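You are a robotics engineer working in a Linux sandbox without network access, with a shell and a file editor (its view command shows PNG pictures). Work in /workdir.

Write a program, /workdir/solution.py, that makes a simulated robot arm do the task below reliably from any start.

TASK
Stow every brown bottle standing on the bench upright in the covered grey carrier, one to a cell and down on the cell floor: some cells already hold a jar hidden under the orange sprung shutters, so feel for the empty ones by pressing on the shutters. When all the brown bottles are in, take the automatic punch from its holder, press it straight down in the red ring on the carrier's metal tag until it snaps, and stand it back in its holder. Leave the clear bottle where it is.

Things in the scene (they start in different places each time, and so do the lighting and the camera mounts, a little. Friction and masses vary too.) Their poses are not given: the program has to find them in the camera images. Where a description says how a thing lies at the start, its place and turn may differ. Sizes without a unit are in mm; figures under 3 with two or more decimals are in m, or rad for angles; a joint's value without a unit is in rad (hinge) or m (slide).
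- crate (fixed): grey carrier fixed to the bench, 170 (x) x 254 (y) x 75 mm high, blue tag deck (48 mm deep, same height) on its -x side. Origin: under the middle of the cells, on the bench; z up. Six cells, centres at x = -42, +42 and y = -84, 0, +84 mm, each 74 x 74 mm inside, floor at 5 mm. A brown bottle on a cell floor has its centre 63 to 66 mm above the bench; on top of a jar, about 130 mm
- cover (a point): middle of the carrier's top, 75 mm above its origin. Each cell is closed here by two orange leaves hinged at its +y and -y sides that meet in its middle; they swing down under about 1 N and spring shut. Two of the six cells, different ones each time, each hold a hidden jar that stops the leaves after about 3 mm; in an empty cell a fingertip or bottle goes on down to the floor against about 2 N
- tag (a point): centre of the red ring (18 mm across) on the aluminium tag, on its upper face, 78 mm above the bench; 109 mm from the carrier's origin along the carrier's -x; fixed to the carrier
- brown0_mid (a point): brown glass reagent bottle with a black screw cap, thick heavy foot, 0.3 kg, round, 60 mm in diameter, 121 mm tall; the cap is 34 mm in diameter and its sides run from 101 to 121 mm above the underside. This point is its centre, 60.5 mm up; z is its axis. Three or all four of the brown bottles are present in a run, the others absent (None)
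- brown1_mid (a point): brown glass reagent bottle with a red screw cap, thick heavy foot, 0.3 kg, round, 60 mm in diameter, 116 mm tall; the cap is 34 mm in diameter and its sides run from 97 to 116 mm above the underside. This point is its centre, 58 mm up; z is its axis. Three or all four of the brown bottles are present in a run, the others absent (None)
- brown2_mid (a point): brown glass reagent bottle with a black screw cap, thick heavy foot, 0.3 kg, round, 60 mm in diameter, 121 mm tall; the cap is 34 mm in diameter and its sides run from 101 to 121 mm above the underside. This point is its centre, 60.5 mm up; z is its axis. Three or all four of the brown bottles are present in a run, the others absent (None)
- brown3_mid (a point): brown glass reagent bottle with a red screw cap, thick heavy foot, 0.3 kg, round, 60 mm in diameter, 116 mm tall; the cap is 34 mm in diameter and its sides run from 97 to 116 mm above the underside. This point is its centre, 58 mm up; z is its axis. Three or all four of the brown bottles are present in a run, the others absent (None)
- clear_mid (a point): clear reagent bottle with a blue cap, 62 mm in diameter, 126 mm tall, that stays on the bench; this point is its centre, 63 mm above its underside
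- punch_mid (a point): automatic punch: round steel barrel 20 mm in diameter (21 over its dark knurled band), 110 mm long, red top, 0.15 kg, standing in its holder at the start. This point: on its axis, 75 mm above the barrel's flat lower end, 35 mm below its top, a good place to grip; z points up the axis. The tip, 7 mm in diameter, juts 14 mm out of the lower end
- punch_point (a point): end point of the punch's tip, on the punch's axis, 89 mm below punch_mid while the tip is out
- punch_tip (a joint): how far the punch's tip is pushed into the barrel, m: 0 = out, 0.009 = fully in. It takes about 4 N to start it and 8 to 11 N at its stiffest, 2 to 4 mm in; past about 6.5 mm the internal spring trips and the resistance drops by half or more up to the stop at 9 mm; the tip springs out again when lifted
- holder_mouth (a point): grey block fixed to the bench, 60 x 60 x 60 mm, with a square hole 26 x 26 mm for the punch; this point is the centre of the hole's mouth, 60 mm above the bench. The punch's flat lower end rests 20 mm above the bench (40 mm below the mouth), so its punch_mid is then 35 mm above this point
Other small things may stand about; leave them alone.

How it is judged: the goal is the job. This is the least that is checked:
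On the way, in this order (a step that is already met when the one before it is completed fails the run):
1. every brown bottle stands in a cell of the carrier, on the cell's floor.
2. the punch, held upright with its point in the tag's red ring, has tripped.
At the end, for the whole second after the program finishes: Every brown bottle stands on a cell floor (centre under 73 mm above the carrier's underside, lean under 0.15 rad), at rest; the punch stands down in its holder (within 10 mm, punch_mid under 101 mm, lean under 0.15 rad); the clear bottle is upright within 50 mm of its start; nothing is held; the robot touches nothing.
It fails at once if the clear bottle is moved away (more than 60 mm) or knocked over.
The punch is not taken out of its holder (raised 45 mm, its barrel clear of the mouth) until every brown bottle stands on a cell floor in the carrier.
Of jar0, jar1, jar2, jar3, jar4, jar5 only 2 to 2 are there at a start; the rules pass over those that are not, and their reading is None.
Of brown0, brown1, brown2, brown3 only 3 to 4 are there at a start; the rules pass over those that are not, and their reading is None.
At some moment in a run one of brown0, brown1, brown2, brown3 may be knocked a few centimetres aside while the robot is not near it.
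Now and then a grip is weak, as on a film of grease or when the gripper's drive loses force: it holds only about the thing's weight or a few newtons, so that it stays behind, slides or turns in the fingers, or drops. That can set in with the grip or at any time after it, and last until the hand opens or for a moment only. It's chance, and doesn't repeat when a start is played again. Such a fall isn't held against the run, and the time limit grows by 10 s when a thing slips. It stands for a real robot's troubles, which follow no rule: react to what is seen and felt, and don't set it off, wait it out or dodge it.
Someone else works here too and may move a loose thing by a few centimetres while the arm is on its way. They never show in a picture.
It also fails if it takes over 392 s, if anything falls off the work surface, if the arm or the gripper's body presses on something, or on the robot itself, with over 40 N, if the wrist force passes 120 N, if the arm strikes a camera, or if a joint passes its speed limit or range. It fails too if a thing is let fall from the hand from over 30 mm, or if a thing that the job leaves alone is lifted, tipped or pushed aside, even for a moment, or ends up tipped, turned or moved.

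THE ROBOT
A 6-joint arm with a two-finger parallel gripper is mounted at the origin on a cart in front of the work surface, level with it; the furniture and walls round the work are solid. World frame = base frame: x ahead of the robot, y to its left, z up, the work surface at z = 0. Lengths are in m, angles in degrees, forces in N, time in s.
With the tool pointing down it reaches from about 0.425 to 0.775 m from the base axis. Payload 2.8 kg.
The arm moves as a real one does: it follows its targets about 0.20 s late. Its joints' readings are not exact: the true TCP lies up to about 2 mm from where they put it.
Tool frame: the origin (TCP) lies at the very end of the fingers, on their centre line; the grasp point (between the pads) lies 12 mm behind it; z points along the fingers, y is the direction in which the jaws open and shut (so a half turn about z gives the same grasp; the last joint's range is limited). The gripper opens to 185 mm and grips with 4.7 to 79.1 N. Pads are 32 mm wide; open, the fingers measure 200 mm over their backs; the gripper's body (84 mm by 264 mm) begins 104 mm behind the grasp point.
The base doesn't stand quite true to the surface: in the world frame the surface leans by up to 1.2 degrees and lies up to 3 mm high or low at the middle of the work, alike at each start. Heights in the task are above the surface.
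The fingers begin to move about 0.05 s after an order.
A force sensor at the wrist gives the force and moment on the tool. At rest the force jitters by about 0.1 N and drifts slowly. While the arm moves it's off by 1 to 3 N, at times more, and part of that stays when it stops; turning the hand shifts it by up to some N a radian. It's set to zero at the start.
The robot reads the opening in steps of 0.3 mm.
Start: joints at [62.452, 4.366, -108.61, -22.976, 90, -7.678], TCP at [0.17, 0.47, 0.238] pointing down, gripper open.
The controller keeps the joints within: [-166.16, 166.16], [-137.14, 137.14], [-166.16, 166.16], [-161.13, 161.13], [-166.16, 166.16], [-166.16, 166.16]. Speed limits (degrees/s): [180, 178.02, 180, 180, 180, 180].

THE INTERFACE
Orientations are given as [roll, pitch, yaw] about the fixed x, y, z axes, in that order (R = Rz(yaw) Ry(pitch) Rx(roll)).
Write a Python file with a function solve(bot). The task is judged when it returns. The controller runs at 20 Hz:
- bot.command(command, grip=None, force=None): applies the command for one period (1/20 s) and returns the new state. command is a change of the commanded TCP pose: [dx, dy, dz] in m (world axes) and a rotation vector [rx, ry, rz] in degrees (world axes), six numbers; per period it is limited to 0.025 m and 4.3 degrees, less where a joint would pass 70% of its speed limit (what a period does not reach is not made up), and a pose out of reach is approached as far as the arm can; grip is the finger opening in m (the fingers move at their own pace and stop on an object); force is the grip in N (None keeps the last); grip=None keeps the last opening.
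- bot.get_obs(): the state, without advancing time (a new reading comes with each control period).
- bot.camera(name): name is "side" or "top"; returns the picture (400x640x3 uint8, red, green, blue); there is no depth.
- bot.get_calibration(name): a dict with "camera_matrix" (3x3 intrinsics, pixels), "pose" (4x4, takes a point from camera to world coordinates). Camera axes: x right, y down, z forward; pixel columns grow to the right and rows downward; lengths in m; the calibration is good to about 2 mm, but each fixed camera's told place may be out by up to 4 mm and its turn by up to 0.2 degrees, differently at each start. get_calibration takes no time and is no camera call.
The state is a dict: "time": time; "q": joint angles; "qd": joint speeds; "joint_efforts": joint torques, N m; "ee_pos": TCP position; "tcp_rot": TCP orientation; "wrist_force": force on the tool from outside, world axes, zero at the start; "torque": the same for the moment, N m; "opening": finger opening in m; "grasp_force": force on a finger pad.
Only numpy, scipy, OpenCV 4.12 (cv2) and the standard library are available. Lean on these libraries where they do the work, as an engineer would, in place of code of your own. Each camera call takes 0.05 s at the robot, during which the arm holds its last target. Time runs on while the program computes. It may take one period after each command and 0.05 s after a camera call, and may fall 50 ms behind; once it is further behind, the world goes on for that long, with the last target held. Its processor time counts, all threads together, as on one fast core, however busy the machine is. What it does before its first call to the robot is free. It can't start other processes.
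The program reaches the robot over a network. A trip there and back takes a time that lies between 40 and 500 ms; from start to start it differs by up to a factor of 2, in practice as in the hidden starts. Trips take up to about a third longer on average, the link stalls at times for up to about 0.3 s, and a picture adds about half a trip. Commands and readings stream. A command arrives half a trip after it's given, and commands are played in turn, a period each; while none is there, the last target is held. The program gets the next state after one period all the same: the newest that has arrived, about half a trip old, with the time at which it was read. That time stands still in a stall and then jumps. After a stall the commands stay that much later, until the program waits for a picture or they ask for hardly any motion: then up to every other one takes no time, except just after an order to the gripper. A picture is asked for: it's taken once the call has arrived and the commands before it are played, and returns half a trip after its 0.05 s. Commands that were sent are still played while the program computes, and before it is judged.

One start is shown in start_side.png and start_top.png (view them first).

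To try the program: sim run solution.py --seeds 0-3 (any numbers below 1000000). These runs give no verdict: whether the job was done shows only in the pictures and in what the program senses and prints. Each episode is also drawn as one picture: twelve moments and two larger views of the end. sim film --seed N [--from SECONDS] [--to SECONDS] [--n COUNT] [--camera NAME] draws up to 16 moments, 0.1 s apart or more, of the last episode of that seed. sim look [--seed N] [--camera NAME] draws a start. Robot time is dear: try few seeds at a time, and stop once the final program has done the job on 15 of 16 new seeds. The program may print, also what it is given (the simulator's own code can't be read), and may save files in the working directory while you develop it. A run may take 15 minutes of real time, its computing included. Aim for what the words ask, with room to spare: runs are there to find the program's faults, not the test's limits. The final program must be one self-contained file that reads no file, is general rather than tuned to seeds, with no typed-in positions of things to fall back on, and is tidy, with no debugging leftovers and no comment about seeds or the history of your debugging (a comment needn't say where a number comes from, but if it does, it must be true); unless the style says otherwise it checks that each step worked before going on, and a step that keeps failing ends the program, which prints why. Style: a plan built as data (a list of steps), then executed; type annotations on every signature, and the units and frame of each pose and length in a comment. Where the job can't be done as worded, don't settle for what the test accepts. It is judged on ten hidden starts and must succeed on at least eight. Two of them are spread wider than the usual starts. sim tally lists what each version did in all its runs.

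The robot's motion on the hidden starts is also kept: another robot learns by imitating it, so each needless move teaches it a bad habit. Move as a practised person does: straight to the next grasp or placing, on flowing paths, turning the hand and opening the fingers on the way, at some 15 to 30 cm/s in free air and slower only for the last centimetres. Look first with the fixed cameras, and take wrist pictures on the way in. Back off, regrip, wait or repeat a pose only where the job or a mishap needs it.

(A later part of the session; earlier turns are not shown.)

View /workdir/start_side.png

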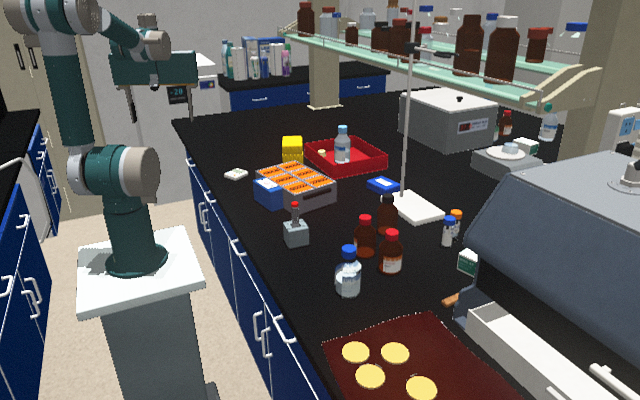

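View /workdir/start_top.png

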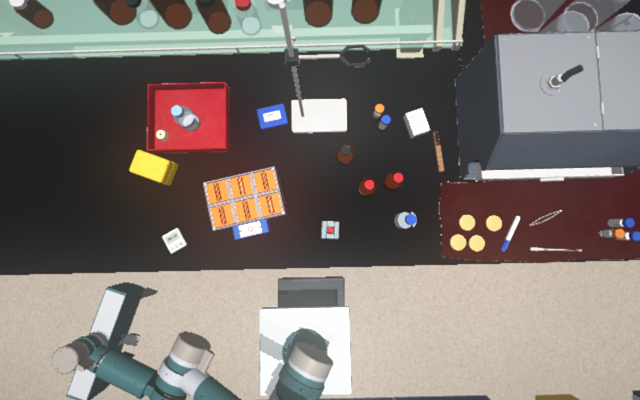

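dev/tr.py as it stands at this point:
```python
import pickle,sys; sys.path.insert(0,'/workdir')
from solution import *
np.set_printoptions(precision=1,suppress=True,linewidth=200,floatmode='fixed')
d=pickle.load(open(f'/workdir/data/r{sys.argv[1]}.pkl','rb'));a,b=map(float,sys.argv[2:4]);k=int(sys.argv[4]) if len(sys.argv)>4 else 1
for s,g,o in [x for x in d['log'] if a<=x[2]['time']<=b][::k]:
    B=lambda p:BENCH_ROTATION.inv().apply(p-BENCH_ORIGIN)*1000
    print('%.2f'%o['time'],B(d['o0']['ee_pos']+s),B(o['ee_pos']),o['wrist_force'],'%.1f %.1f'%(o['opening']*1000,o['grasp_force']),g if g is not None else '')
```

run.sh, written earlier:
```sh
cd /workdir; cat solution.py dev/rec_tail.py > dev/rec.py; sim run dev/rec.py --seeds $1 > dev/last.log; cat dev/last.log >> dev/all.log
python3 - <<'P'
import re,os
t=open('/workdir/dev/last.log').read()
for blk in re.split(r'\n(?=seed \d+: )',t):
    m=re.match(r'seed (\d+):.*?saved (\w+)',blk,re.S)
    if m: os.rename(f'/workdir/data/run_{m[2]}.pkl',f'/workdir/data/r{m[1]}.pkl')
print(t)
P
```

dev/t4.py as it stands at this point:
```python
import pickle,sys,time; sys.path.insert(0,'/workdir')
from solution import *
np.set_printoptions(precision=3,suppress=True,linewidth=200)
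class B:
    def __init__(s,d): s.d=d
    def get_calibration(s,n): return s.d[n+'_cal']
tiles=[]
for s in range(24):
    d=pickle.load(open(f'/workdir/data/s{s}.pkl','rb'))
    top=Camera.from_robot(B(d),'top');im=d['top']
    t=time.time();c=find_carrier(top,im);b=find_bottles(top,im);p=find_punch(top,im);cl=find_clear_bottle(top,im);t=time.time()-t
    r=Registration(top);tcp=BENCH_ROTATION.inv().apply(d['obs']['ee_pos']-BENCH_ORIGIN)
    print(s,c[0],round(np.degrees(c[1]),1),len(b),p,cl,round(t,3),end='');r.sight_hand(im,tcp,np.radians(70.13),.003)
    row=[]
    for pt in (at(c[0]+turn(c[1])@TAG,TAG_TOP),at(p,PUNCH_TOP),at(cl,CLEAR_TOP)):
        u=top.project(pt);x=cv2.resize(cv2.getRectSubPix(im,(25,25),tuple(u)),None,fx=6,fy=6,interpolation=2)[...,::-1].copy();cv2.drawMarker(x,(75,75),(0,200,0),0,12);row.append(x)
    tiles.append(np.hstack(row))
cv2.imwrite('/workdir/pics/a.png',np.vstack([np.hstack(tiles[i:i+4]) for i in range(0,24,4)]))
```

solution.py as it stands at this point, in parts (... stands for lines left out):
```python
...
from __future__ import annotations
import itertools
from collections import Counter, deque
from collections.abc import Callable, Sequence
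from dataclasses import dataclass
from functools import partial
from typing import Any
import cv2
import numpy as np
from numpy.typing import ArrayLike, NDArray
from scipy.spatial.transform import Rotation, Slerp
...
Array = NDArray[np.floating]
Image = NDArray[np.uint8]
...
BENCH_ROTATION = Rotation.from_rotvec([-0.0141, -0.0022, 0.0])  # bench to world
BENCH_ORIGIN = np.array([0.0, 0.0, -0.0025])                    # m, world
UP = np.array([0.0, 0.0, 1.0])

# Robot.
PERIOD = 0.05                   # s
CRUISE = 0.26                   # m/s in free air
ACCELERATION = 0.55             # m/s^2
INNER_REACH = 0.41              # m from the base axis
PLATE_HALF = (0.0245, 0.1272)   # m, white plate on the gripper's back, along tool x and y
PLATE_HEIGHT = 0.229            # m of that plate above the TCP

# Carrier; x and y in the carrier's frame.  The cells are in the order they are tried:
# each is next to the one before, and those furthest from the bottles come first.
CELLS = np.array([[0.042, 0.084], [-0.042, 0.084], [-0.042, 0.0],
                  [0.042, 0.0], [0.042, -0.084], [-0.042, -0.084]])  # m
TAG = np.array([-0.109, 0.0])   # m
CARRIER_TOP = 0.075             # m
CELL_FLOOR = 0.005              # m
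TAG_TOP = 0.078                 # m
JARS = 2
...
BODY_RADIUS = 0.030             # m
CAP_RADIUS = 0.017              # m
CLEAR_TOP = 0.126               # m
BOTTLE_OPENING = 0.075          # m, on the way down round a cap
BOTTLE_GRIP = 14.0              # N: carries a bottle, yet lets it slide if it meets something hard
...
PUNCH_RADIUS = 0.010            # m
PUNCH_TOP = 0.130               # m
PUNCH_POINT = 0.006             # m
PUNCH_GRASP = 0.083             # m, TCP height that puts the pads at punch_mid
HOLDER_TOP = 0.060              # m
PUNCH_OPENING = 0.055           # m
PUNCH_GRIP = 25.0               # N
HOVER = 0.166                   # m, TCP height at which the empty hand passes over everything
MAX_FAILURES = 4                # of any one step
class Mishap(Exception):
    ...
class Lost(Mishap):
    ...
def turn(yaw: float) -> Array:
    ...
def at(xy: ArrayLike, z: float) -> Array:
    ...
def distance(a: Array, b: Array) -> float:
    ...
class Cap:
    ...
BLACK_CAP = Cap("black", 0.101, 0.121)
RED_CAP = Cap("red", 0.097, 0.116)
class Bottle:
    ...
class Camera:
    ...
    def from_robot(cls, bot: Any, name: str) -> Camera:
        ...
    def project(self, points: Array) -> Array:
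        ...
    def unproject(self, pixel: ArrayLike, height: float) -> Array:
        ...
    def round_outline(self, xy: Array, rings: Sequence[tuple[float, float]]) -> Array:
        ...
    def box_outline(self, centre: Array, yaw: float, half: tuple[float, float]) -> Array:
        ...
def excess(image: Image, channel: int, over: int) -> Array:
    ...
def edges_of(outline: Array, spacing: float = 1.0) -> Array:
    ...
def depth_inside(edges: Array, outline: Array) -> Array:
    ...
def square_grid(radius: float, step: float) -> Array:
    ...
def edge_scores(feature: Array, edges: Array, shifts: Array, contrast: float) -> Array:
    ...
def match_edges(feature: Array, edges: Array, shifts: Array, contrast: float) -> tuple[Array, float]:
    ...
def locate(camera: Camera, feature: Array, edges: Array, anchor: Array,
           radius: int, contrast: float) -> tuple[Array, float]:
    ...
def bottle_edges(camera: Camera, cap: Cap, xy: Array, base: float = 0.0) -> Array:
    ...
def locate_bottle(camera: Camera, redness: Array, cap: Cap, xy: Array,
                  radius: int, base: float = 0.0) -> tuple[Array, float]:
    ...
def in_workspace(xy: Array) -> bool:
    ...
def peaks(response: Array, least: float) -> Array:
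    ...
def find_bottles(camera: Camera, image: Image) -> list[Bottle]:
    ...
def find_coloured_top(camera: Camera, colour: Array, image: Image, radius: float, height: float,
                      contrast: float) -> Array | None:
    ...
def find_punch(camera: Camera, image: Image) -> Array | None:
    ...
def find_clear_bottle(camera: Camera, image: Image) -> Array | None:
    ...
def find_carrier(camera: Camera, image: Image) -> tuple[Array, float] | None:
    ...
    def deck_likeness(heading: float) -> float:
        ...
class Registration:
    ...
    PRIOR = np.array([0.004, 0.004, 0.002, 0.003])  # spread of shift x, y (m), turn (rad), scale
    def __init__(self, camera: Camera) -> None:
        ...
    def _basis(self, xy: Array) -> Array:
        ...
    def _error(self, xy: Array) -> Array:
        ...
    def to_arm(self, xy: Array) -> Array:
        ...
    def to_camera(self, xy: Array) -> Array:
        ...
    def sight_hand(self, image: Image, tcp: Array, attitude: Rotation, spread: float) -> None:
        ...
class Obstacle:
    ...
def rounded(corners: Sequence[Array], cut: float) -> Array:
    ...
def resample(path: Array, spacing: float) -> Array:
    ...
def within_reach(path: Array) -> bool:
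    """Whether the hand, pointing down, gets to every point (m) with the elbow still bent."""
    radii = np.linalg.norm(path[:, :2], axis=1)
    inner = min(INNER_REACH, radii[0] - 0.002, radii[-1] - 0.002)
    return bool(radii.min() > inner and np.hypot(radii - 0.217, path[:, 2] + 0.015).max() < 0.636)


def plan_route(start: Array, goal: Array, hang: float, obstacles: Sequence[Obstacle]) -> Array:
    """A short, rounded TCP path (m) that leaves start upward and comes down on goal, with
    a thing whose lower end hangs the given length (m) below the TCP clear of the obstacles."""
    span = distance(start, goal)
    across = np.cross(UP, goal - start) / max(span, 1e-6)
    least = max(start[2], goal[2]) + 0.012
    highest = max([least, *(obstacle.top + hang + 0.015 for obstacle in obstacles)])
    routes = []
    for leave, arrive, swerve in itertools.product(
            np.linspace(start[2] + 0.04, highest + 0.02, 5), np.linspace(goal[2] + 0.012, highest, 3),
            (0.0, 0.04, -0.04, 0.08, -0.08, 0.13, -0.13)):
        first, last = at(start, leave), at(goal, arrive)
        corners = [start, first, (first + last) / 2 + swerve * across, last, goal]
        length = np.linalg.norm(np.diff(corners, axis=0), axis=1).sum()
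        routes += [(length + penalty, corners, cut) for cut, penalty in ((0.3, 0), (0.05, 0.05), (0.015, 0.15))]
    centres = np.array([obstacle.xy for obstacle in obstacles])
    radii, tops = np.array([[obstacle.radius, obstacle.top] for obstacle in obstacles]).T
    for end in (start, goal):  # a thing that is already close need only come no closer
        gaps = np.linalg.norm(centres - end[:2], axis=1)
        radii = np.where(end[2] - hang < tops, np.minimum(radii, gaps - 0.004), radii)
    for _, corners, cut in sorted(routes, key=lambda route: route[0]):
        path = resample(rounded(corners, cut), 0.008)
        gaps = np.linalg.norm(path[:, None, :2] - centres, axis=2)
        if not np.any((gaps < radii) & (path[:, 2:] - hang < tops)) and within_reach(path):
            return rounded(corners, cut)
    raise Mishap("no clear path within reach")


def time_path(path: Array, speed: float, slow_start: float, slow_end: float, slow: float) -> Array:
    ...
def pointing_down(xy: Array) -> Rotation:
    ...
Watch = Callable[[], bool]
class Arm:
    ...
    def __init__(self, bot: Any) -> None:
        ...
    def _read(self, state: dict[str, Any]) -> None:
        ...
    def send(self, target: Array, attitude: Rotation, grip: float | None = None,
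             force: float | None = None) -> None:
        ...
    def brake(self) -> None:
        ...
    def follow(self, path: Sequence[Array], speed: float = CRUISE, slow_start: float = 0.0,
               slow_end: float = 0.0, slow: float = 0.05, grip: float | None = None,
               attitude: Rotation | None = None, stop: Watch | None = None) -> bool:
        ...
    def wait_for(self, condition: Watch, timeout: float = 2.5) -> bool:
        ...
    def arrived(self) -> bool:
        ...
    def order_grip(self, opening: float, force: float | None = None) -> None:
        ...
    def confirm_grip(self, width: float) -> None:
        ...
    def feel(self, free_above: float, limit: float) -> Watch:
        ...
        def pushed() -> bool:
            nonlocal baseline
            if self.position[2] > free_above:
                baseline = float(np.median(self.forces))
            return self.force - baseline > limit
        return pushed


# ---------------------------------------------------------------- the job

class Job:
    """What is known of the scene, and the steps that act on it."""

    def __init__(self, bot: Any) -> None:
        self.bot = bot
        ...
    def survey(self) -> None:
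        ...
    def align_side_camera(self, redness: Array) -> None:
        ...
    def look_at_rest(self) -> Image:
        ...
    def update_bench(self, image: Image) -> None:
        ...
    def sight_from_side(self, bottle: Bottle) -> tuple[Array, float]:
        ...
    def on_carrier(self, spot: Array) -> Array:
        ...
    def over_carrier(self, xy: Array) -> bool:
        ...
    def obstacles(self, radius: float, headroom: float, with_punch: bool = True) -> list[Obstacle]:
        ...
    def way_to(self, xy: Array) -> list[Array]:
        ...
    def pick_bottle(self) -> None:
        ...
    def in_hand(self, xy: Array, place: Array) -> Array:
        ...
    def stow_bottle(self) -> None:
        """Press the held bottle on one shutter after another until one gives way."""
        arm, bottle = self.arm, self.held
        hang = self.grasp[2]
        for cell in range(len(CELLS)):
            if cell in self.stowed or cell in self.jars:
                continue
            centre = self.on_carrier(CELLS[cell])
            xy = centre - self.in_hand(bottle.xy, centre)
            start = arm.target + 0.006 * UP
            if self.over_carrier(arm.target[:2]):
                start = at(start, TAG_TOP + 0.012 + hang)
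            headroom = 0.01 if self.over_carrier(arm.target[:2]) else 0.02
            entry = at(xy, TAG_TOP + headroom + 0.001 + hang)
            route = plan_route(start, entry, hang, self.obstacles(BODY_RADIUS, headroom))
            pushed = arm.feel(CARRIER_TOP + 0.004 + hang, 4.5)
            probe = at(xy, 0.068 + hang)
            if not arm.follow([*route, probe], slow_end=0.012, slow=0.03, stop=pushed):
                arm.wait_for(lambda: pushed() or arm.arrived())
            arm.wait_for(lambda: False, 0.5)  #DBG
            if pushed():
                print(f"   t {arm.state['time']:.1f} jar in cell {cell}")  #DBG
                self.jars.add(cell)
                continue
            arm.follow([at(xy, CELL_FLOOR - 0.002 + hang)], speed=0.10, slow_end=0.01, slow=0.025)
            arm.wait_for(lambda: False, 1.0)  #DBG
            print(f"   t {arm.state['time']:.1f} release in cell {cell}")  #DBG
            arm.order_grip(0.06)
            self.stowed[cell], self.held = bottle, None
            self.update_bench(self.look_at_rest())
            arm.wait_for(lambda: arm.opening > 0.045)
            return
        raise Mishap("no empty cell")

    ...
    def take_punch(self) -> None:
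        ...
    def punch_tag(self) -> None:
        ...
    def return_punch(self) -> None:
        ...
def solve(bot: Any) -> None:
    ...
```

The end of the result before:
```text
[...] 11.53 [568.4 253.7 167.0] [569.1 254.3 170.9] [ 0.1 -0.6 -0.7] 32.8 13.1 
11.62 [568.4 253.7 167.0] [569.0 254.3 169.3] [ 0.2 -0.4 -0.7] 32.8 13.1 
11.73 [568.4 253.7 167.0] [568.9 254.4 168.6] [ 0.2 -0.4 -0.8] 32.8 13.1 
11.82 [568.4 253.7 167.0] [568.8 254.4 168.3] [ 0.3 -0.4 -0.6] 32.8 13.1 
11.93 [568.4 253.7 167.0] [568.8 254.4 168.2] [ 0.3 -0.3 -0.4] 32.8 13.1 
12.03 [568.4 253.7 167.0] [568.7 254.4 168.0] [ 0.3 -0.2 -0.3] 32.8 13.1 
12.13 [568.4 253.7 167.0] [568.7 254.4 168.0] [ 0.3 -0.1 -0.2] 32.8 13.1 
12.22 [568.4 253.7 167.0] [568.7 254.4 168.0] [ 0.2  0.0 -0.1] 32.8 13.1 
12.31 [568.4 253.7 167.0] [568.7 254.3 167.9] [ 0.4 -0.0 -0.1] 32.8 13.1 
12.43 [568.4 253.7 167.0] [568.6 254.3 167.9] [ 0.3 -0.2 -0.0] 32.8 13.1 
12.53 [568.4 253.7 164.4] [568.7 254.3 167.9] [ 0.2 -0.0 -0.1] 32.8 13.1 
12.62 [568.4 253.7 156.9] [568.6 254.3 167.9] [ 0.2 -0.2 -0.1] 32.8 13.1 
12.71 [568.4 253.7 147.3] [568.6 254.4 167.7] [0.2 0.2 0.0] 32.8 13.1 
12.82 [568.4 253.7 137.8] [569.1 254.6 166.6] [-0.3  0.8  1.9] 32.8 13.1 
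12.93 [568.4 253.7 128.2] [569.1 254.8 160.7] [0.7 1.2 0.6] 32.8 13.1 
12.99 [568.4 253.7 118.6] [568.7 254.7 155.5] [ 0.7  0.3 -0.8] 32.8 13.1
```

```bash
cd /workdir; python3 dev/tr.py 3 13 15.5 2; echo; python3 dev/tr.py 3 18.6 24 1; sim film --seed 3 --from 19 --to 23.5 --n 9
```

```text
13.08 [568.4 253.7 114.7] [567.9 254.6 146.4] [ 0.1 -0.7 -2.1] 32.8 13.1 
13.18 [568.4 253.7 110.6] [567.7 254.7 136.8] [ 0.3 -0.6 -2.7] 32.8 13.1 
13.27 [568.4 253.7 108.2] [567.9 254.8 129.2] [-0.0 -1.3 -3.2] 32.8 13.1 
13.38 [568.4 253.7 105.8] [567.7 254.9 119.2] [ 0.5 -1.2 -2.7] 32.8 13.1 
13.47 [568.4 253.7 103.4] [567.6 255.0 113.9] [ 0.5 -0.9 -3.2] 32.8 13.0 
13.57 [568.4 253.7 102.0] [568.0 255.1 110.7] [-0.0 -0.8 -3.4] 32.8 13.0 
13.68 [568.4 253.7 102.0] [568.4 255.2 108.2] [ 0.3 -0.9 -2.5] 32.8 13.1 
13.78 [568.4 253.7 102.0] [568.5 254.8 106.0] [ 0.2 -1.1 -2.4] 32.8 13.1 
13.88 [568.4 253.7 102.0] [569.7 255.1 105.8] [-2.8 -0.7  7.5] 32.8 13.3 
13.97 [568.4 253.7 102.0] [570.2 255.4 105.9] [-3.2 -0.4  8.7] 32.8 13.3 
14.07 [568.4 253.7 102.0] [570.4 255.4 105.8] [-3.6 -0.2 10.3] 32.8 13.4 
14.18 [568.4 253.7 102.0] [570.5 255.4 105.9] [-3.4 -0.4 10.3] 32.8 13.4 
14.28 [568.4 253.7 102.0] [570.5 255.4 105.9] [-3.5 -0.2 10.2] 32.8 13.3 
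14.38 [568.4 253.7 102.0] [570.5 255.4 105.9] [-3.5 -0.2 10.2] 32.8 13.3 
14.48 [568.4 253.7 102.0] [570.5 255.4 105.9] [-3.4 -0.3 10.2] 32.8 13.3 
14.58 [568.4 253.7 102.0] [570.5 255.4 105.9] [-3.4 -0.3 10.2] 32.8 13.3 
14.93 [568.4 253.7 102.0] [569.4 254.5 103.7] [-0.0 -0.9 -0.3] 51.8 0.0 
14.93 [568.4 253.7 104.7] [569.4 254.5 103.7] [-0.0 -0.9 -0.3] 51.8 0.0 
15.15 [568.4 253.7 112.6] [569.3 254.3 103.2] [ 0.3 -0.8 -0.1] 59.9 0.0 
15.25 [568.4 253.7 125.8] [569.3 254.3 103.2] [ 0.2 -0.7 -0.1] 59.9 0.0 
15.36 [568.3 253.1 140.8] [569.2 254.4 103.2] [ 0.2 -0.9 -0.1] 59.9 0.0 
15.45 [567.0 248.2 151.6] [568.4 254.0 102.5] [ 0.2 -0.7  0.3] 59.9 0.0 

18.64 [ 467.5 -149.7   99.9] [ 467.9 -149.3  127.8] [-0.0 -1.4 -0.2] 74.9 0.0 
18.68 [ 467.5 -149.7   97.5] [ 467.7 -149.2  122.8] [-0.1 -1.2 -0.8] 74.9 0.0 
18.74 [ 467.5 -149.7   95.8] [ 467.4 -149.1  116.5] [-0.0 -1.2 -1.1] 74.9 0.0 
18.79 [ 467.5 -149.7   95.0] [ 467.2 -149.0  112.1] [ 0.1 -1.3 -0.6] 74.9 0.0 
18.84 [ 467.5 -149.7   95.0] [ 467.2 -149.0  108.6] [-0.4 -1.4 -0.4] 74.9 0.0 0.0
19.15 [ 467.5 -149.7   95.0] [ 467.5 -149.3   96.8] [ 0.1 -1.4 -0.5] 53.0 0.0 
19.21 [ 467.5 -149.7   95.0] [ 467.7 -149.3   96.5] [ 0.2 -1.5 -0.2] 42.4 0.0 
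19.25 [ 467.5 -149.7   95.0] [ 467.8 -149.3   96.4] [ 0.1 -0.7  0.7] 34.6 0.3 
19.30 [ 467.5 -149.7   95.0] [ 468.0 -149.3   96.4] [-0.2 -1.0  0.9] 32.4 14.0 
19.36 [ 467.5 -149.7   95.8] [ 468.1 -149.3   96.4] [-0.5 -1.3  1.5] 32.4 14.0 
19.40 [ 467.5 -149.7   97.7] [ 468.1 -149.4   96.4] [-0.4 -1.1  1.9] 32.4 14.0 
19.43 [ 467.5 -149.7  101.1] [ 468.1 -149.3   96.4] [-0.5 -0.9  2.4] 32.4 14.0 
19.49 [ 467.4 -149.5  105.8] [ 468.2 -149.4   96.4] [-0.5 -0.8  3.2] 32.4 14.0 
19.52 [ 467.2 -149.1  111.9] [ 468.2 -149.4   96.4] [-0.5 -0.7  3.2] 32.4 14.0 
19.60 [ 466.9 -148.1  119.3] [ 468.2 -149.4   96.4] [-0.5 -0.7  3.2] 32.4 14.0 
19.66 [ 466.1 -145.9  127.8] [ 467.8 -149.2   96.3] [ 0.1 -0.5  6.6] 32.4 14.1 
19.70 [ 466.1 -145.9  127.8] [ 466.4 -148.6   96.2] [ 1.6 -2.5  1.7] 32.4 14.1 
19.75 [ 466.1 -145.9  127.8] [ 464.4 -147.6   97.0] [ 0.0 -1.6 -4.3] 32.4 14.0 
19.80 [ 466.1 -145.9  127.8] [ 463.1 -147.1   99.7] [-0.4 -1.5 -4.4] 32.4 14.0 
19.84 [ 466.1 -145.9  127.8] [ 462.8 -147.0  103.7] [ 0.6 -1.7 -4.5] 32.4 14.0 
19.90 [ 466.1 -145.9  127.8] [ 463.3 -147.3  111.0] [ 0.1 -1.3 -2.5] 32.4 14.0 
19.94 [ 466.1 -145.9  127.8] [ 463.8 -147.6  116.1] [-0.9 -1.8 -1.4] 32.4 14.0 
20.00 [ 466.1 -145.9  127.8] [ 464.3 -147.7  121.0] [-0.0 -1.4 -1.7] 32.4 14.0 
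20.05 [ 466.1 -145.9  127.8] [ 464.5 -147.4  123.5] [ 0.0 -1.5 -2.3] 32.4 14.0 
20.11 [ 466.1 -145.9  127.8] [ 464.6 -147.0  125.1] [-0.2 -1.7 -3.1] 32.4 14.0 
20.15 [ 466.1 -145.9  127.8] [ 464.7 -146.6  125.6] [-0.2 -1.8 -3.2] 32.4 14.0 
20.21 [ 466.3 -145.2  127.7] [ 464.9 -146.2  126.2] [-0.0 -1.6 -3.1] 32.4 14.0 
20.26 [ 466.9 -143.4  127.5] [ 465.1 -145.9  126.6] [-0.1 -1.7 -3.2] 32.4 14.0 
20.31 [ 468.0 -140.2  127.2] [ 465.3 -145.7  126.9] [-0.3 -1.5 -3.2] 32.4 14.0 
20.35 [ 469.5 -135.8  126.8] [ 465.5 -145.6  127.2] [-0.2 -1.4 -3.3] 32.4 14.0 
20.41 [ 471.0 -131.1  126.4] [ 465.8 -145.4  127.5] [-0.1 -1.7 -3.2] 32.4 14.0 
20.44 [ 472.6 -126.4  125.9] [ 465.9 -145.2  127.7] [-0.2 -1.8 -3.2] 32.4 14.0 
20.51 [ 474.1 -121.7  125.5] [ 466.5 -144.0  127.9] [-0.3 -2.1 -2.7] 32.4 14.0 
20.55 [ 475.7 -117.0  125.0] [ 466.9 -142.7  127.9] [ 0.1 -2.4 -2.8] 32.4 14.0 
20.61 [ 477.3 -112.3  124.6] [ 467.7 -139.8  127.9] [ 0.2 -2.0 -2.7] 32.4 14.0 
20.63 [ 478.8 -107.6  124.2] [ 468.2 -138.2  128.0] [ 0.1 -2.0 -3.5] 32.4 14.0 
20.70 [ 480.4 -102.9  123.7] [ 469.7 -133.3  128.1] [-0.9 -2.5 -3.2] 32.4 14.0 
20.74 [481.9 -98.2 123.3] [ 470.8 -129.8  128.0] [-0.9 -2.2 -3.4] 32.4 14.0 
20.81 [483.5 -93.5 122.8] [ 473.0 -123.9  127.7] [ 0.1 -1.8 -3.0] 32.4 14.0 
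20.86 [485.0 -88.8 122.4] [ 474.7 -119.4  127.2] [ 0.3 -1.9 -2.9] 32.4 14.0 
20.91 [486.6 -84.1 121.9] [ 476.3 -114.8  126.5] [ 0.3 -1.6 -2.7] 32.4 14.0 
20.95 [488.2 -79.4 121.5] [ 477.6 -110.9  125.9] [ 0.6 -1.6 -2.7] 32.4 14.0 
21.01 [489.7 -74.7 121.0] [ 479.4 -105.4  125.1] [ 0.1 -1.3 -3.4] 32.4 14.0 
21.06 [491.3 -70.0 120.6] [ 480.9 -100.9  124.5] [-0.2 -1.6 -3.6] 32.4 14.0 
21.09 [492.8 -65.3 120.1] [482.0 -97.9 124.2] [-0.2 -1.9 -3.4] 32.4 14.0 
21.13 [494.4 -60.6 119.7] [483.3 -94.0 123.8] [ 0.7 -1.2 -2.9] 32.4 14.0 
21.19 [496.0 -55.9 119.3] [485.0 -89.3 123.3] [-0.8 -7.2 -1.4] 32.8 14.1 
21.25 [497.5 -51.2 118.8] [486.9 -85.7 123.2] [-1.3 -8.8 -0.4] 33.1 14.4 
21.29 [499.1 -46.6 118.4] [488.4 -82.2 123.1] [-1.4 -9.3  0.3] 33.4 14.6 
21.33 [500.6 -41.9 117.9] [489.9 -78.5 122.9] [-1.5 -9.2  0.0] 34.0 14.8 
21.39 [502.2 -37.2 117.5] [491.8 -73.3 122.5] [-1.9 -9.3  2.2] 34.6 15.1 
21.45 [503.7 -32.5 117.0] [493.9 -68.0 122.3] [-1.7 -9.2  3.1] 34.9 15.5 
21.50 [505.3 -27.8 116.6] [495.6 -63.5 122.0] [-1.4 -9.5  4.6] 35.3 16.0 
21.54 [506.9 -23.1 116.1] [497.0 -59.3 121.7] [-1.3 -4.6  0.5] 33.4 10.6 
21.60 [508.4 -18.4 115.7] [498.5 -53.0 120.7] [-1.5 -5.0  0.5] 13.7 10.3 
21.66 [509.2 -16.0 115.5] [500.0 -47.2 119.7] [-1.1 -4.8  0.7] 4.1 1.1 
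picture: /workdir/pics/part_0_3.png
```

```bash
cd /workdir; python3 - <<'E'
s=open('solution.py').read()
a=s.index("    def feel(");b=s.index("# ---------------------------------------------------------------- the job")
s=s[:a]+'''

class Touch:
    """The upward push on the hand at a spot (TCP position, m), counted from the force
    read on the way down to it.  The readings lag, so each is judged by its own position."""

    def __init__(self, arm: Arm, spot: Array) -> None:
        self.arm, self.spot = arm, spot
        self.baseline: float | None = None  # N

    def push(self) -> float:
        """N; zero until the hand is there."""
        position = self.arm.position
        if distance(position, self.spot) > 0.015:
            return 0.0
        if position[2] > self.spot[2] or self.baseline is None:
            self.baseline = float(np.median(self.arm.forces))
        return self.arm.force - self.baseline


'''+s[b:]
s=s.replace('''            pushed = arm.feel(CARRIER_TOP + 0.004 + hang, 4.5)
''','''            touch = Touch(arm, at(xy, CARRIER_TOP + 0.002 + hang))
            pushed = lambda: touch.push() > 4.5
''').replace("pushed() or arm.arrived())","pushed() or arm.position[2] < 0.0705 + hang)").replace("            arm.wait_for(lambda: False, 0.5)  #DBG\n","")
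s=s.replace("probe = at(xy, 0.068 + hang)","probe = at(xy, 0.067 + hang)").replace("hang = self.grasp[2]","hang = arm.position[2]")
s=s.replace("CELL_FLOOR - 0.002 + hang","CELL_FLOOR - 0.003 + hang")
s=s.replace("start[2] + 0.04, highest + 0.02, 5","start[2] + 0.01, highest + 0.02, 6").replace("goal[2] + 0.012, highest, 3","goal[2] + 0.008, highest, 4")
s=s.replace('''    inner = min(INNER_REACH, radii[0] - 0.002, radii[-1] - 0.002)
    return bool(radii.min() > inner and''','''    inner, outer = min(INNER_REACH, radii[0], radii[-1]), max(OUTER_REACH, radii[0], radii[-1])
    return bool(inner - 0.005 < radii.min() and radii.max() < outer + 0.005
                and''').replace("INNER_REACH = 0.41              # m from the base axis","INNER_REACH = 0.41              # m from the base axis: paths stay outside this\nOUTER_REACH = 0.72              # m from the base axis: and inside this, unless they end beyond it")
open('solution.py','w').write(s)
E
python3 - <<'E'
import pickle,sys,cv2; sys.path.insert(0,'/workdir')
import numpy as np
d=pickle.load(open('/workdir/data/s0.pkl','rb'))
cv2.imwrite('/workdir/pics/a.png',np.vstack([cv2.resize(d[n][:250,240:640,::-1],None,fx=3,fy=3,interpolation=2) for n in('top','side')]))
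E
bash dev/run.sh 3
```

View /workdir/pics/a.png

```text
seed 3: ran (62.46 s)
  peaks (forces smoothed over 0.04 s; joint_speed as a share of its limit): {'wrist_N': 17.34, 'joint_speed': 0.25}; upsets: ['brown0 was moved 25 mm at 5.2 s', 'brown3 knocked at 37.0 s']
  printed:
       hand [0.17  0.466 0.246] err [-1.5 -3.5] pred [0. 0.] score 0.55
    carrier [0.612 0.169] 2 punch [ 0.501 -0.035] clear [ 0.609 -0.113] [('red', [0.549, -0.262]), ('red', [0.468, -0.151]), ('black', [0.685, -0.166]), ('black', [0.542, -0.411])] [-0.4  0.1]
       t 4.1 side black [ 0.685 -0.166] [-1.  -2.3] 0.82
       hand [ 0.686 -0.165  0.099] err [ 1.5 -1.8] pred [-1.  -1.9] score 0.65
       top: moved [ 0.542 -0.411] [ 0.53  -0.389]
       t 9.5 jar in cell 0
       t 13.6 release in cell 1
       hand [0.568 0.254 0.102] err [-0.5  0.1] pred [ 0.9 -1.8] score 0.67
       t 16.4 side red [ 0.468 -0.151] [ 0.2 -2.2] 0.89
       hand [ 0.468 -0.15   0.095] err [ 0.8 -2.1] pred [ 0.4 -1.5] score 0.72
       t 21.4 jar in cell 2
       t 25.4 release in cell 3
       hand [0.654 0.171 0.098] err [ 0.4 -0.3] pred [ 0.4 -0.8] score 0.76
       t 28.4 side red [ 0.549 -0.262] [-1.4 -0.4] 0.82
       hand [ 0.548 -0.26   0.095] err [ 1.9 -2.5] pred [ 0.9 -1.8] score 0.76
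       t 35.6 release in cell 4
       hand [0.657 0.087 0.098] err [ 0.6 -0.5] pred [ 0.8 -0.9] score 0.73
       t 38.8 side black [ 0.53  -0.389] [0.4 1.7] 0.78
       hand [ 0.528 -0.387  0.099] err [ 2.4 -3.8] pred [ 1.4 -2.4] score 0.75
       t 46.3 release in cell 5
       hand [0.574 0.084 0.103] err [ 0.1 -0.3] pred [ 0.6 -1.1] score 0.66
       hand [ 0.5   -0.033  0.083] err [ 0.4 -1.7] pred [ 0.6 -1.6] score 0.70
       t 51.6 press
    saved 35a3b9
seed 3 drawn, picture: /workdir/pics/film_31_3.png
1 run
```

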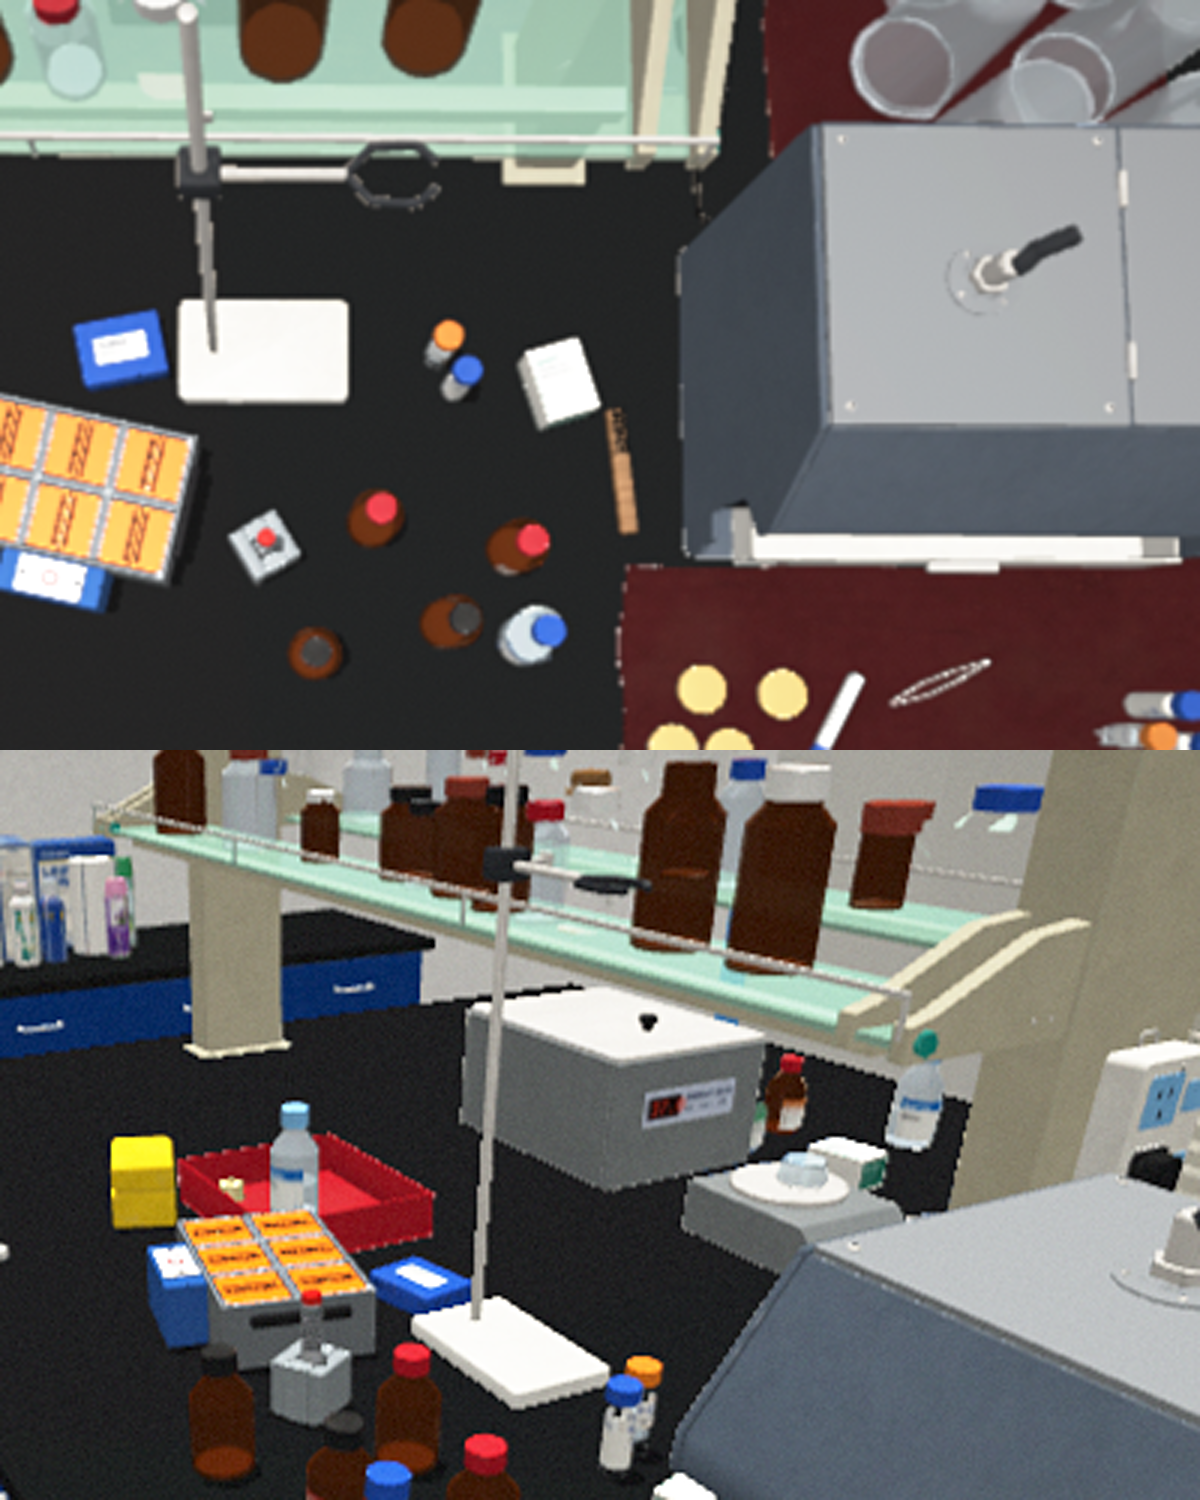

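```bash
cd /workdir; python3 dev/tr.py 3 48.5 63 2
```

View /workdir/pics/film_31_3.png

```text
48.50 [500.0 -33.1 101.8] [502.4 -32.3 154.4] [ 0.3 -1.1  0.7] 54.9 0.0 
48.60 [500.0 -33.1  95.5] [502.0 -32.6 139.5] [ 0.2 -1.1  0.4] 54.9 0.0 
48.70 [500.0 -33.1  90.6] [501.1 -32.6 123.3] [-0.2 -0.7 -0.6] 54.9 0.0 
48.80 [500.0 -33.1  85.7] [500.3 -32.5 110.2] [ 0.2 -0.9 -0.7] 54.9 0.0 
48.89 [500.0 -33.1  83.0] [500.2 -32.5 102.2] [ 0.1 -1.0 -0.4] 54.9 0.0 
49.27 [500.0 -33.1  83.0] [500.1 -32.6  85.0] [ 0.4 -1.2  0.2] 31.5 0.0 
49.38 [500.0 -33.1  83.0] [500.4 -32.7  84.6] [-0.2 -1.0  1.8] 19.3 25.0 
49.47 [500.0 -33.1  85.7] [500.7 -32.7  84.6] [-0.5 -0.8  3.3] 19.3 25.0 
49.57 [500.0 -33.1  90.7] [500.8 -32.7  84.6] [-0.8 -0.7  4.8] 19.3 25.0 
49.67 [500.0 -33.1  97.1] [500.8 -32.7  84.6] [-0.9 -0.8  4.9] 19.3 25.0 
49.76 [500.0 -33.1 108.8] [500.0 -32.6  84.6] [ 1.7 -1.6  4.6] 19.3 25.0 
49.88 [500.0 -33.1 125.9] [496.5 -31.9  86.1] [ 2.9 -2.0 -3.8] 19.3 25.0 
49.97 [500.0 -33.1 143.5] [497.3 -32.2  92.8] [ 1.6 -1.7 -3.0] 19.3 25.0 
50.07 [500.0 -33.1 155.7] [497.6 -32.4 103.4] [-0.0 -1.0 -2.3] 19.3 25.0 
50.17 [498.9 -30.2 162.4] [497.9 -32.7 119.2] [ 0.2 -1.6 -1.7] 19.3 25.0 
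50.27 [495.4 -21.1 166.3] [498.8 -33.0 134.3] [-0.3 -1.3 -0.5] 19.3 25.0 
50.38 [489.8  -6.4 169.4] [499.3 -33.3 149.0] [ 0.2 -1.3 -0.7] 19.3 25.0 
50.45 [482.2  13.5 171.7] [498.6 -32.4 155.9] [ 0.7 -2.7 -0.4] 19.3 25.0 
50.56 [474.6  37.9 173.7] [495.7 -25.2 162.3] [-0.4 -1.9 -1.7] 19.3 25.0 
50.67 [471.7  63.5 175.7] [493.2 -10.0 170.0] [ 1.7 -2.2 -0.8] 19.3 25.0 
50.76 [474.2  89.2 177.8] [488.2   5.3 173.0] [ 0.1 -1.7 -1.6] 19.3 25.0 
50.88 [481.7 113.8 179.8] [480.5  30.2 175.3] [-0.6 -1.9 -1.7] 19.3 25.0 
50.97 [490.3 134.3 181.1] [476.6  52.1 176.7] [ 0.8 -0.7 -0.1] 19.3 25.0 
51.07 [496.9 149.9 181.2] [474.1  76.8 177.6] [-1.2 -1.2 -1.0] 19.3 25.0 
51.17 [501.3 160.3 179.9] [479.2 100.9 180.9] [-1.2 -0.5 -0.9] 19.3 25.0 
51.26 [503.5 165.5 176.1] [485.7 120.8 182.6] [ 0.3 -0.6 -1.6] 19.3 25.0 
51.37 [503.5 165.5 168.3] [492.8 140.2 183.0] [ 0.6 -0.8 -1.1] 19.3 25.0 
51.47 [503.5 165.5 163.2] [498.0 153.2 182.2] [ 1.5  0.0 -1.2] 19.3 25.0 
51.55 [503.5 165.5 158.8] [499.9 159.8 178.7] [ 0.5 -0.1 -1.9] 19.3 25.0 
51.67 [503.5 165.5 157.9] [503.3 164.3 172.6] [ 0.6 -0.8 -1.6] 19.3 25.0 
51.76 [503.5 165.5 157.6] [505.2 165.4 169.3] [ 0.8 -0.6 -0.7] 19.3 25.0 
51.85 [503.5 165.5 157.3] [504.6 165.6 164.0] [ 0.4 -0.9 -1.7] 19.3 25.0 
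51.97 [503.5 165.5 157.0] [503.8 165.7 160.1] [ 0.4 -1.2 -1.7] 19.3 25.0 
52.07 [503.5 165.5 156.4] [504.0 165.9 159.3] [ 0.4 -0.7 -1.5] 19.3 25.0 
52.16 [503.5 165.5 155.8] [504.0 166.0 158.9] [ 0.6 -0.6 -1.4] 19.3 25.0 
52.26 [503.5 165.5 155.2] [504.0 166.1 158.4] [ 0.5 -0.7 -1.5] 19.3 25.0 
52.37 [503.5 165.5 154.6] [503.9 166.0 157.7] [ 0.2 -0.8 -1.6] 19.3 25.0 
52.45 [503.5 165.5 154.0] [503.8 166.0 157.1] [ 0.2 -0.8 -1.6] 19.3 25.0 
52.56 [503.5 165.5 153.4] [503.9 166.0 156.5] [ 0.1 -0.5  0.9] 19.3 25.0 
52.67 [503.5 165.5 152.8] [504.3 166.1 156.3] [-0.3 -0.8  3.0] 19.3 25.0 
52.77 [503.5 165.5 152.2] [504.2 166.1 155.7] [-0.1 -1.0  3.1] 19.3 25.0 
52.87 [503.5 165.5 151.6] [504.1 166.1 155.0] [-0.0 -1.1  3.2] 19.3 25.0 
52.96 [503.5 165.5 151.0] [504.0 166.0 154.3] [ 0.2 -0.9  3.4] 19.3 25.0 
53.07 [503.5 165.5 150.4] [504.0 166.0 153.6] [ 0.1 -0.7  3.8] 19.3 25.0 
53.17 [503.5 165.5 149.8] [504.1 166.0 153.0] [-0.3 -0.7  5.3] 19.3 25.0 
53.27 [503.5 165.5 149.2] [504.2 166.1 152.6] [-0.1 -0.5  6.1] 19.3 25.0 
53.36 [503.5 165.5 148.6] [504.3 166.1 152.2] [-0.3 -0.4  7.0] 19.3 25.0 
53.47 [503.5 165.5 148.0] [504.5 166.1 151.8] [-0.4 -0.6  7.3] 19.3 25.0 
53.55 [503.5 165.5 147.4] [504.4 166.2 151.3] [-0.6 -0.8  7.7] 19.3 25.0 
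53.67 [503.5 165.5 146.8] [504.4 166.1 150.5] [-0.5 -0.7  6.6] 19.3 25.0 
53.77 [503.5 165.5 146.4] [504.2 166.1 149.7] [ 0.1 -0.9  5.4] 19.3 25.0 
53.87 [503.5 165.5 146.1] [504.0 166.1 148.8] [ 0.0 -0.9  4.2] 19.3 25.0 
53.98 [503.5 165.5 145.8] [503.8 166.0 147.9] [ 0.6 -1.0  3.7] 19.3 25.0 
54.08 [503.5 165.5 145.5] [503.7 166.0 147.3] [ 0.5 -0.9  3.6] 19.3 25.0 
54.17 [503.5 165.5 145.5] [503.9 166.1 147.2] [ 0.2 -1.0  5.5] 19.3 25.0 
54.27 [503.5 165.5 145.5] [504.1 166.1 147.2] [ 0.0 -1.0  6.5] 19.3 25.0 
54.37 [503.5 165.5 145.5] [504.2 166.2 147.1] [-0.1 -0.8  7.6] 19.3 25.0 
54.48 [503.5 165.5 145.5] [504.3 166.2 147.1] [-0.2 -0.8  8.0] 19.3 25.0 
54.57 [503.5 165.5 145.5] [504.3 166.2 147.1] [-0.3 -0.8  7.9] 19.3 25.0 
54.67 [503.5 165.5 145.5] [504.4 166.2 147.1] [-0.3 -0.9  8.1] 19.3 25.0 
54.77 [503.5 165.5 145.5] [504.3 166.2 147.1] [-0.2 -0.8  7.9] 19.3 25.0 
54.88 [503.5 165.5 145.5] [504.3 166.1 147.1] [-0.4 -0.8  8.0] 19.3 25.0 
54.98 [503.5 165.5 145.5] [504.3 166.2 147.1] [-0.3 -0.8  8.1] 19.3 25.0 
55.06 [503.5 165.5 145.5] [504.3 166.2 147.1] [-0.4 -0.8  8.0] 19.3 25.0 
55.17 [503.5 165.5 148.2] [504.3 166.2 147.1] [-0.3 -0.7  7.9] 19.3 25.0 
55.27 [503.5 165.5 156.3] [504.3 166.2 147.1] [-0.3 -1.0  8.0] 19.3 25.0 
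55.37 [503.5 165.5 168.7] [504.3 166.2 147.1] [-0.3 -0.9  8.0] 19.3 25.0 
55.44 [503.3 165.1 177.6] [504.1 166.1 147.0] [ 0.5 -0.6 11.7] 19.3 25.0 
55.56 [500.8 159.2 181.2] [500.6 165.4 148.5] [ 0.6 -0.6 -0.5] 19.3 25.0 
55.67 [496.1 148.1 182.6] [501.0 165.3 159.5] [ 1.1 -1.2 -1.5] 19.3 25.0 
55.77 [489.3 131.9 182.3] [500.7 165.1 167.7] [ 0.7 -1.0 -1.4] 19.3 25.0 
55.87 [480.5 110.8 180.4] [499.5 162.3 175.1] [ 0.3  0.5 -2.9] 19.3 25.0 
55.95 [473.7  86.1 178.0] [499.9 155.7 181.7] [ 1.5  0.6 -0.3] 19.3 25.0 
56.06 [471.8  60.6 175.4] [493.6 140.4 183.2] [ 1.5  0.1 -1.2] 19.3 25.0 
56.17 [475.2  35.3 172.8] [484.0 119.7 180.9] [ 0.5 -0.3 -1.6] 19.3 25.0 
56.26 [483.0  11.4 170.4] [477.9  99.3 179.3] [ 0.5 -0.0 -1.2] 19.3 25.0 
56.37 [490.3  -7.8 167.8] [474.2  73.3 176.9] [-1.2 -1.3 -0.3] 19.3 25.0 
56.46 [495.7 -21.9 164.9] [474.9  50.7 174.9] [-0.9 -1.0 -2.9] 19.3 25.0 
56.58 [499.0 -30.6 161.4] [479.3  23.3 172.6] [-0.8 -0.5 -0.9] 19.3 25.0 
56.65 [500.0 -33.1 154.8] [482.3   7.9 169.3] [-0.7 -1.4 -1.6] 19.3 25.0 
56.77 [500.0 -33.1 144.0] [489.0 -11.5 166.0] [ 1.1 -2.3 -2.0] 19.3 25.0 
56.86 [500.0 -33.1 137.0] [494.1 -22.3 163.5] [ 1.0 -2.2 -1.3] 19.3 25.0 
56.95 [500.0 -33.1 133.8] [498.3 -28.5 159.6] [-0.1 -1.6 -1.7] 19.3 25.0 
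57.07 [500.0 -33.1 130.8] [502.4 -31.9 152.3] [ 0.9 -1.8 -1.1] 19.3 25.0 
57.17 [500.0 -33.1 127.9] [501.6 -32.4 143.8] [ 0.0 -1.2 -2.0] 19.3 25.0 
57.27 [500.0 -33.1 124.9] [500.9 -32.5 137.9] [ 0.2 -1.1 -2.0] 19.3 25.0 
57.38 [500.0 -33.1 121.9] [500.7 -32.7 133.9] [ 0.0 -1.2 -1.7] 19.3 25.0 
57.46 [500.0 -33.1 119.0] [500.7 -32.8 131.1] [ 0.3 -1.2 -1.2] 19.3 25.0 
57.57 [500.0 -33.1 117.0] [500.5 -32.8 127.6] [ 0.5 -1.1 -1.6] 19.3 25.0 
57.67 [500.0 -33.1 114.3] [500.4 -32.9 124.5] [ 0.2 -1.6 -1.7] 19.3 25.0 
57.77 [500.0 -33.1 108.5] [500.2 -32.9 121.4] [ 0.3 -1.2 -1.3] 19.3 25.0 
57.87 [500.0 -33.1 102.6] [500.1 -32.9 118.9] [ 0.1 -1.5 -1.5] 19.3 25.0 
57.98 [500.0 -33.1  96.7] [500.6 -32.8 116.0] [ 0.6 -1.1 -1.3] 19.3 25.0 
58.07 [500.0 -33.1  90.8] [500.6 -32.8 111.7] [ 0.3 -1.5 -1.4] 19.3 25.0 
58.17 [500.0 -33.1  86.9] [500.3 -32.7 105.9] [-0.0 -0.6 -1.4] 19.3 25.0 
58.27 [500.0 -33.1  84.9] [500.1 -32.7 100.0] [-0.0 -1.4 -1.4] 19.3 25.0 
58.38 [500.0 -33.1  83.5] [500.0 -32.6  93.7] [ 0.1 -1.4 -1.7] 19.3 25.0 
58.47 [500.0 -33.1  83.0] [499.8 -32.6  89.6] [ 0.4 -1.1 -1.9] 19.3 25.0 
58.55 [500.0 -33.1  83.0] [499.9 -32.6  87.3] [ 0.4 -1.2 -1.3] 19.3 25.0 
58.67 [500.0 -33.1  83.0] [500.2 -32.7  85.3] [ 0.4 -1.3 -1.6] 19.3 25.0 
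58.77 [500.0 -33.1  83.0] [500.4 -32.7  84.6] [-0.4 -0.7  1.6] 19.3 25.0 
58.86 [500.0 -33.1  83.0] [500.7 -32.7  84.6] [-0.5 -0.5  2.5] 19.3 25.0 
58.96 [500.0 -33.1  83.0] [500.8 -32.8  84.6] [-0.9 -0.6  4.2] 19.3 25.0 
59.08 [500.0 -33.1  83.0] [500.9 -32.7  84.6] [-1.1 -0.4  6.0] 19.3 25.0 
59.17 [500.0 -33.1  83.0] [500.9 -32.7  84.6] [-1.2 -0.5  6.0] 19.3 25.0 
59.27 [500.0 -33.1  83.0] [500.9 -32.7  84.6] [-1.2 -0.3  5.9] 19.3 25.0 
59.37 [500.0 -33.1  83.0] [500.9 -32.7  84.6] [-1.2 -0.5  6.0] 19.3 25.0 
59.47 [500.0 -33.1  83.0] [500.9 -32.8  84.6] [-1.2 -0.4  6.0] 19.3 25.0 0.055
59.57 [500.0 -33.1  83.0] [500.9 -32.8  84.6] [-1.2 -0.4  5.9] 19.3 25.0 
59.67 [500.0 -33.1  83.0] [500.8 -32.7  84.4] [ 0.6 -1.0  0.8] 23.4 0.0 
59.77 [500.0 -33.1  83.8] [500.3 -32.6  83.8] [ 0.1 -1.1 -0.0] 38.4 0.0 
59.87 [500.0 -33.1  88.8] [500.2 -32.6  83.7] [ 0.2 -1.1  0.1] 52.4 0.0 
59.98 [500.0 -33.1  99.1] [500.2 -32.6  83.7] [ 0.2 -1.1  0.1] 54.6 0.0 
60.07 [500.0 -33.1 114.5] [499.9 -32.6  83.5] [ 1.0 -1.4  0.5] 54.9 0.0 
60.17 [500.0 -33.1 134.8] [496.3 -31.9  84.4] [-0.1 -0.9 -1.2] 54.9 0.0 
60.27 [500.0 -33.1 152.8] [496.4 -32.0  92.3] [-0.1 -0.6 -1.3] 54.9 0.0 
60.38 [500.0 -33.1 165.7] [497.0 -32.3 106.9] [ 0.9 -1.0 -1.2] 54.9 0.0 
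60.47 [500.0 -33.1 173.4] [497.6 -32.6 122.9] [-0.1 -0.8 -0.5] 54.9 0.0 
60.58 [500.0 -33.1 176.0] [498.7 -33.1 142.5] [-0.1 -1.0  1.1] 54.9 0.0
```

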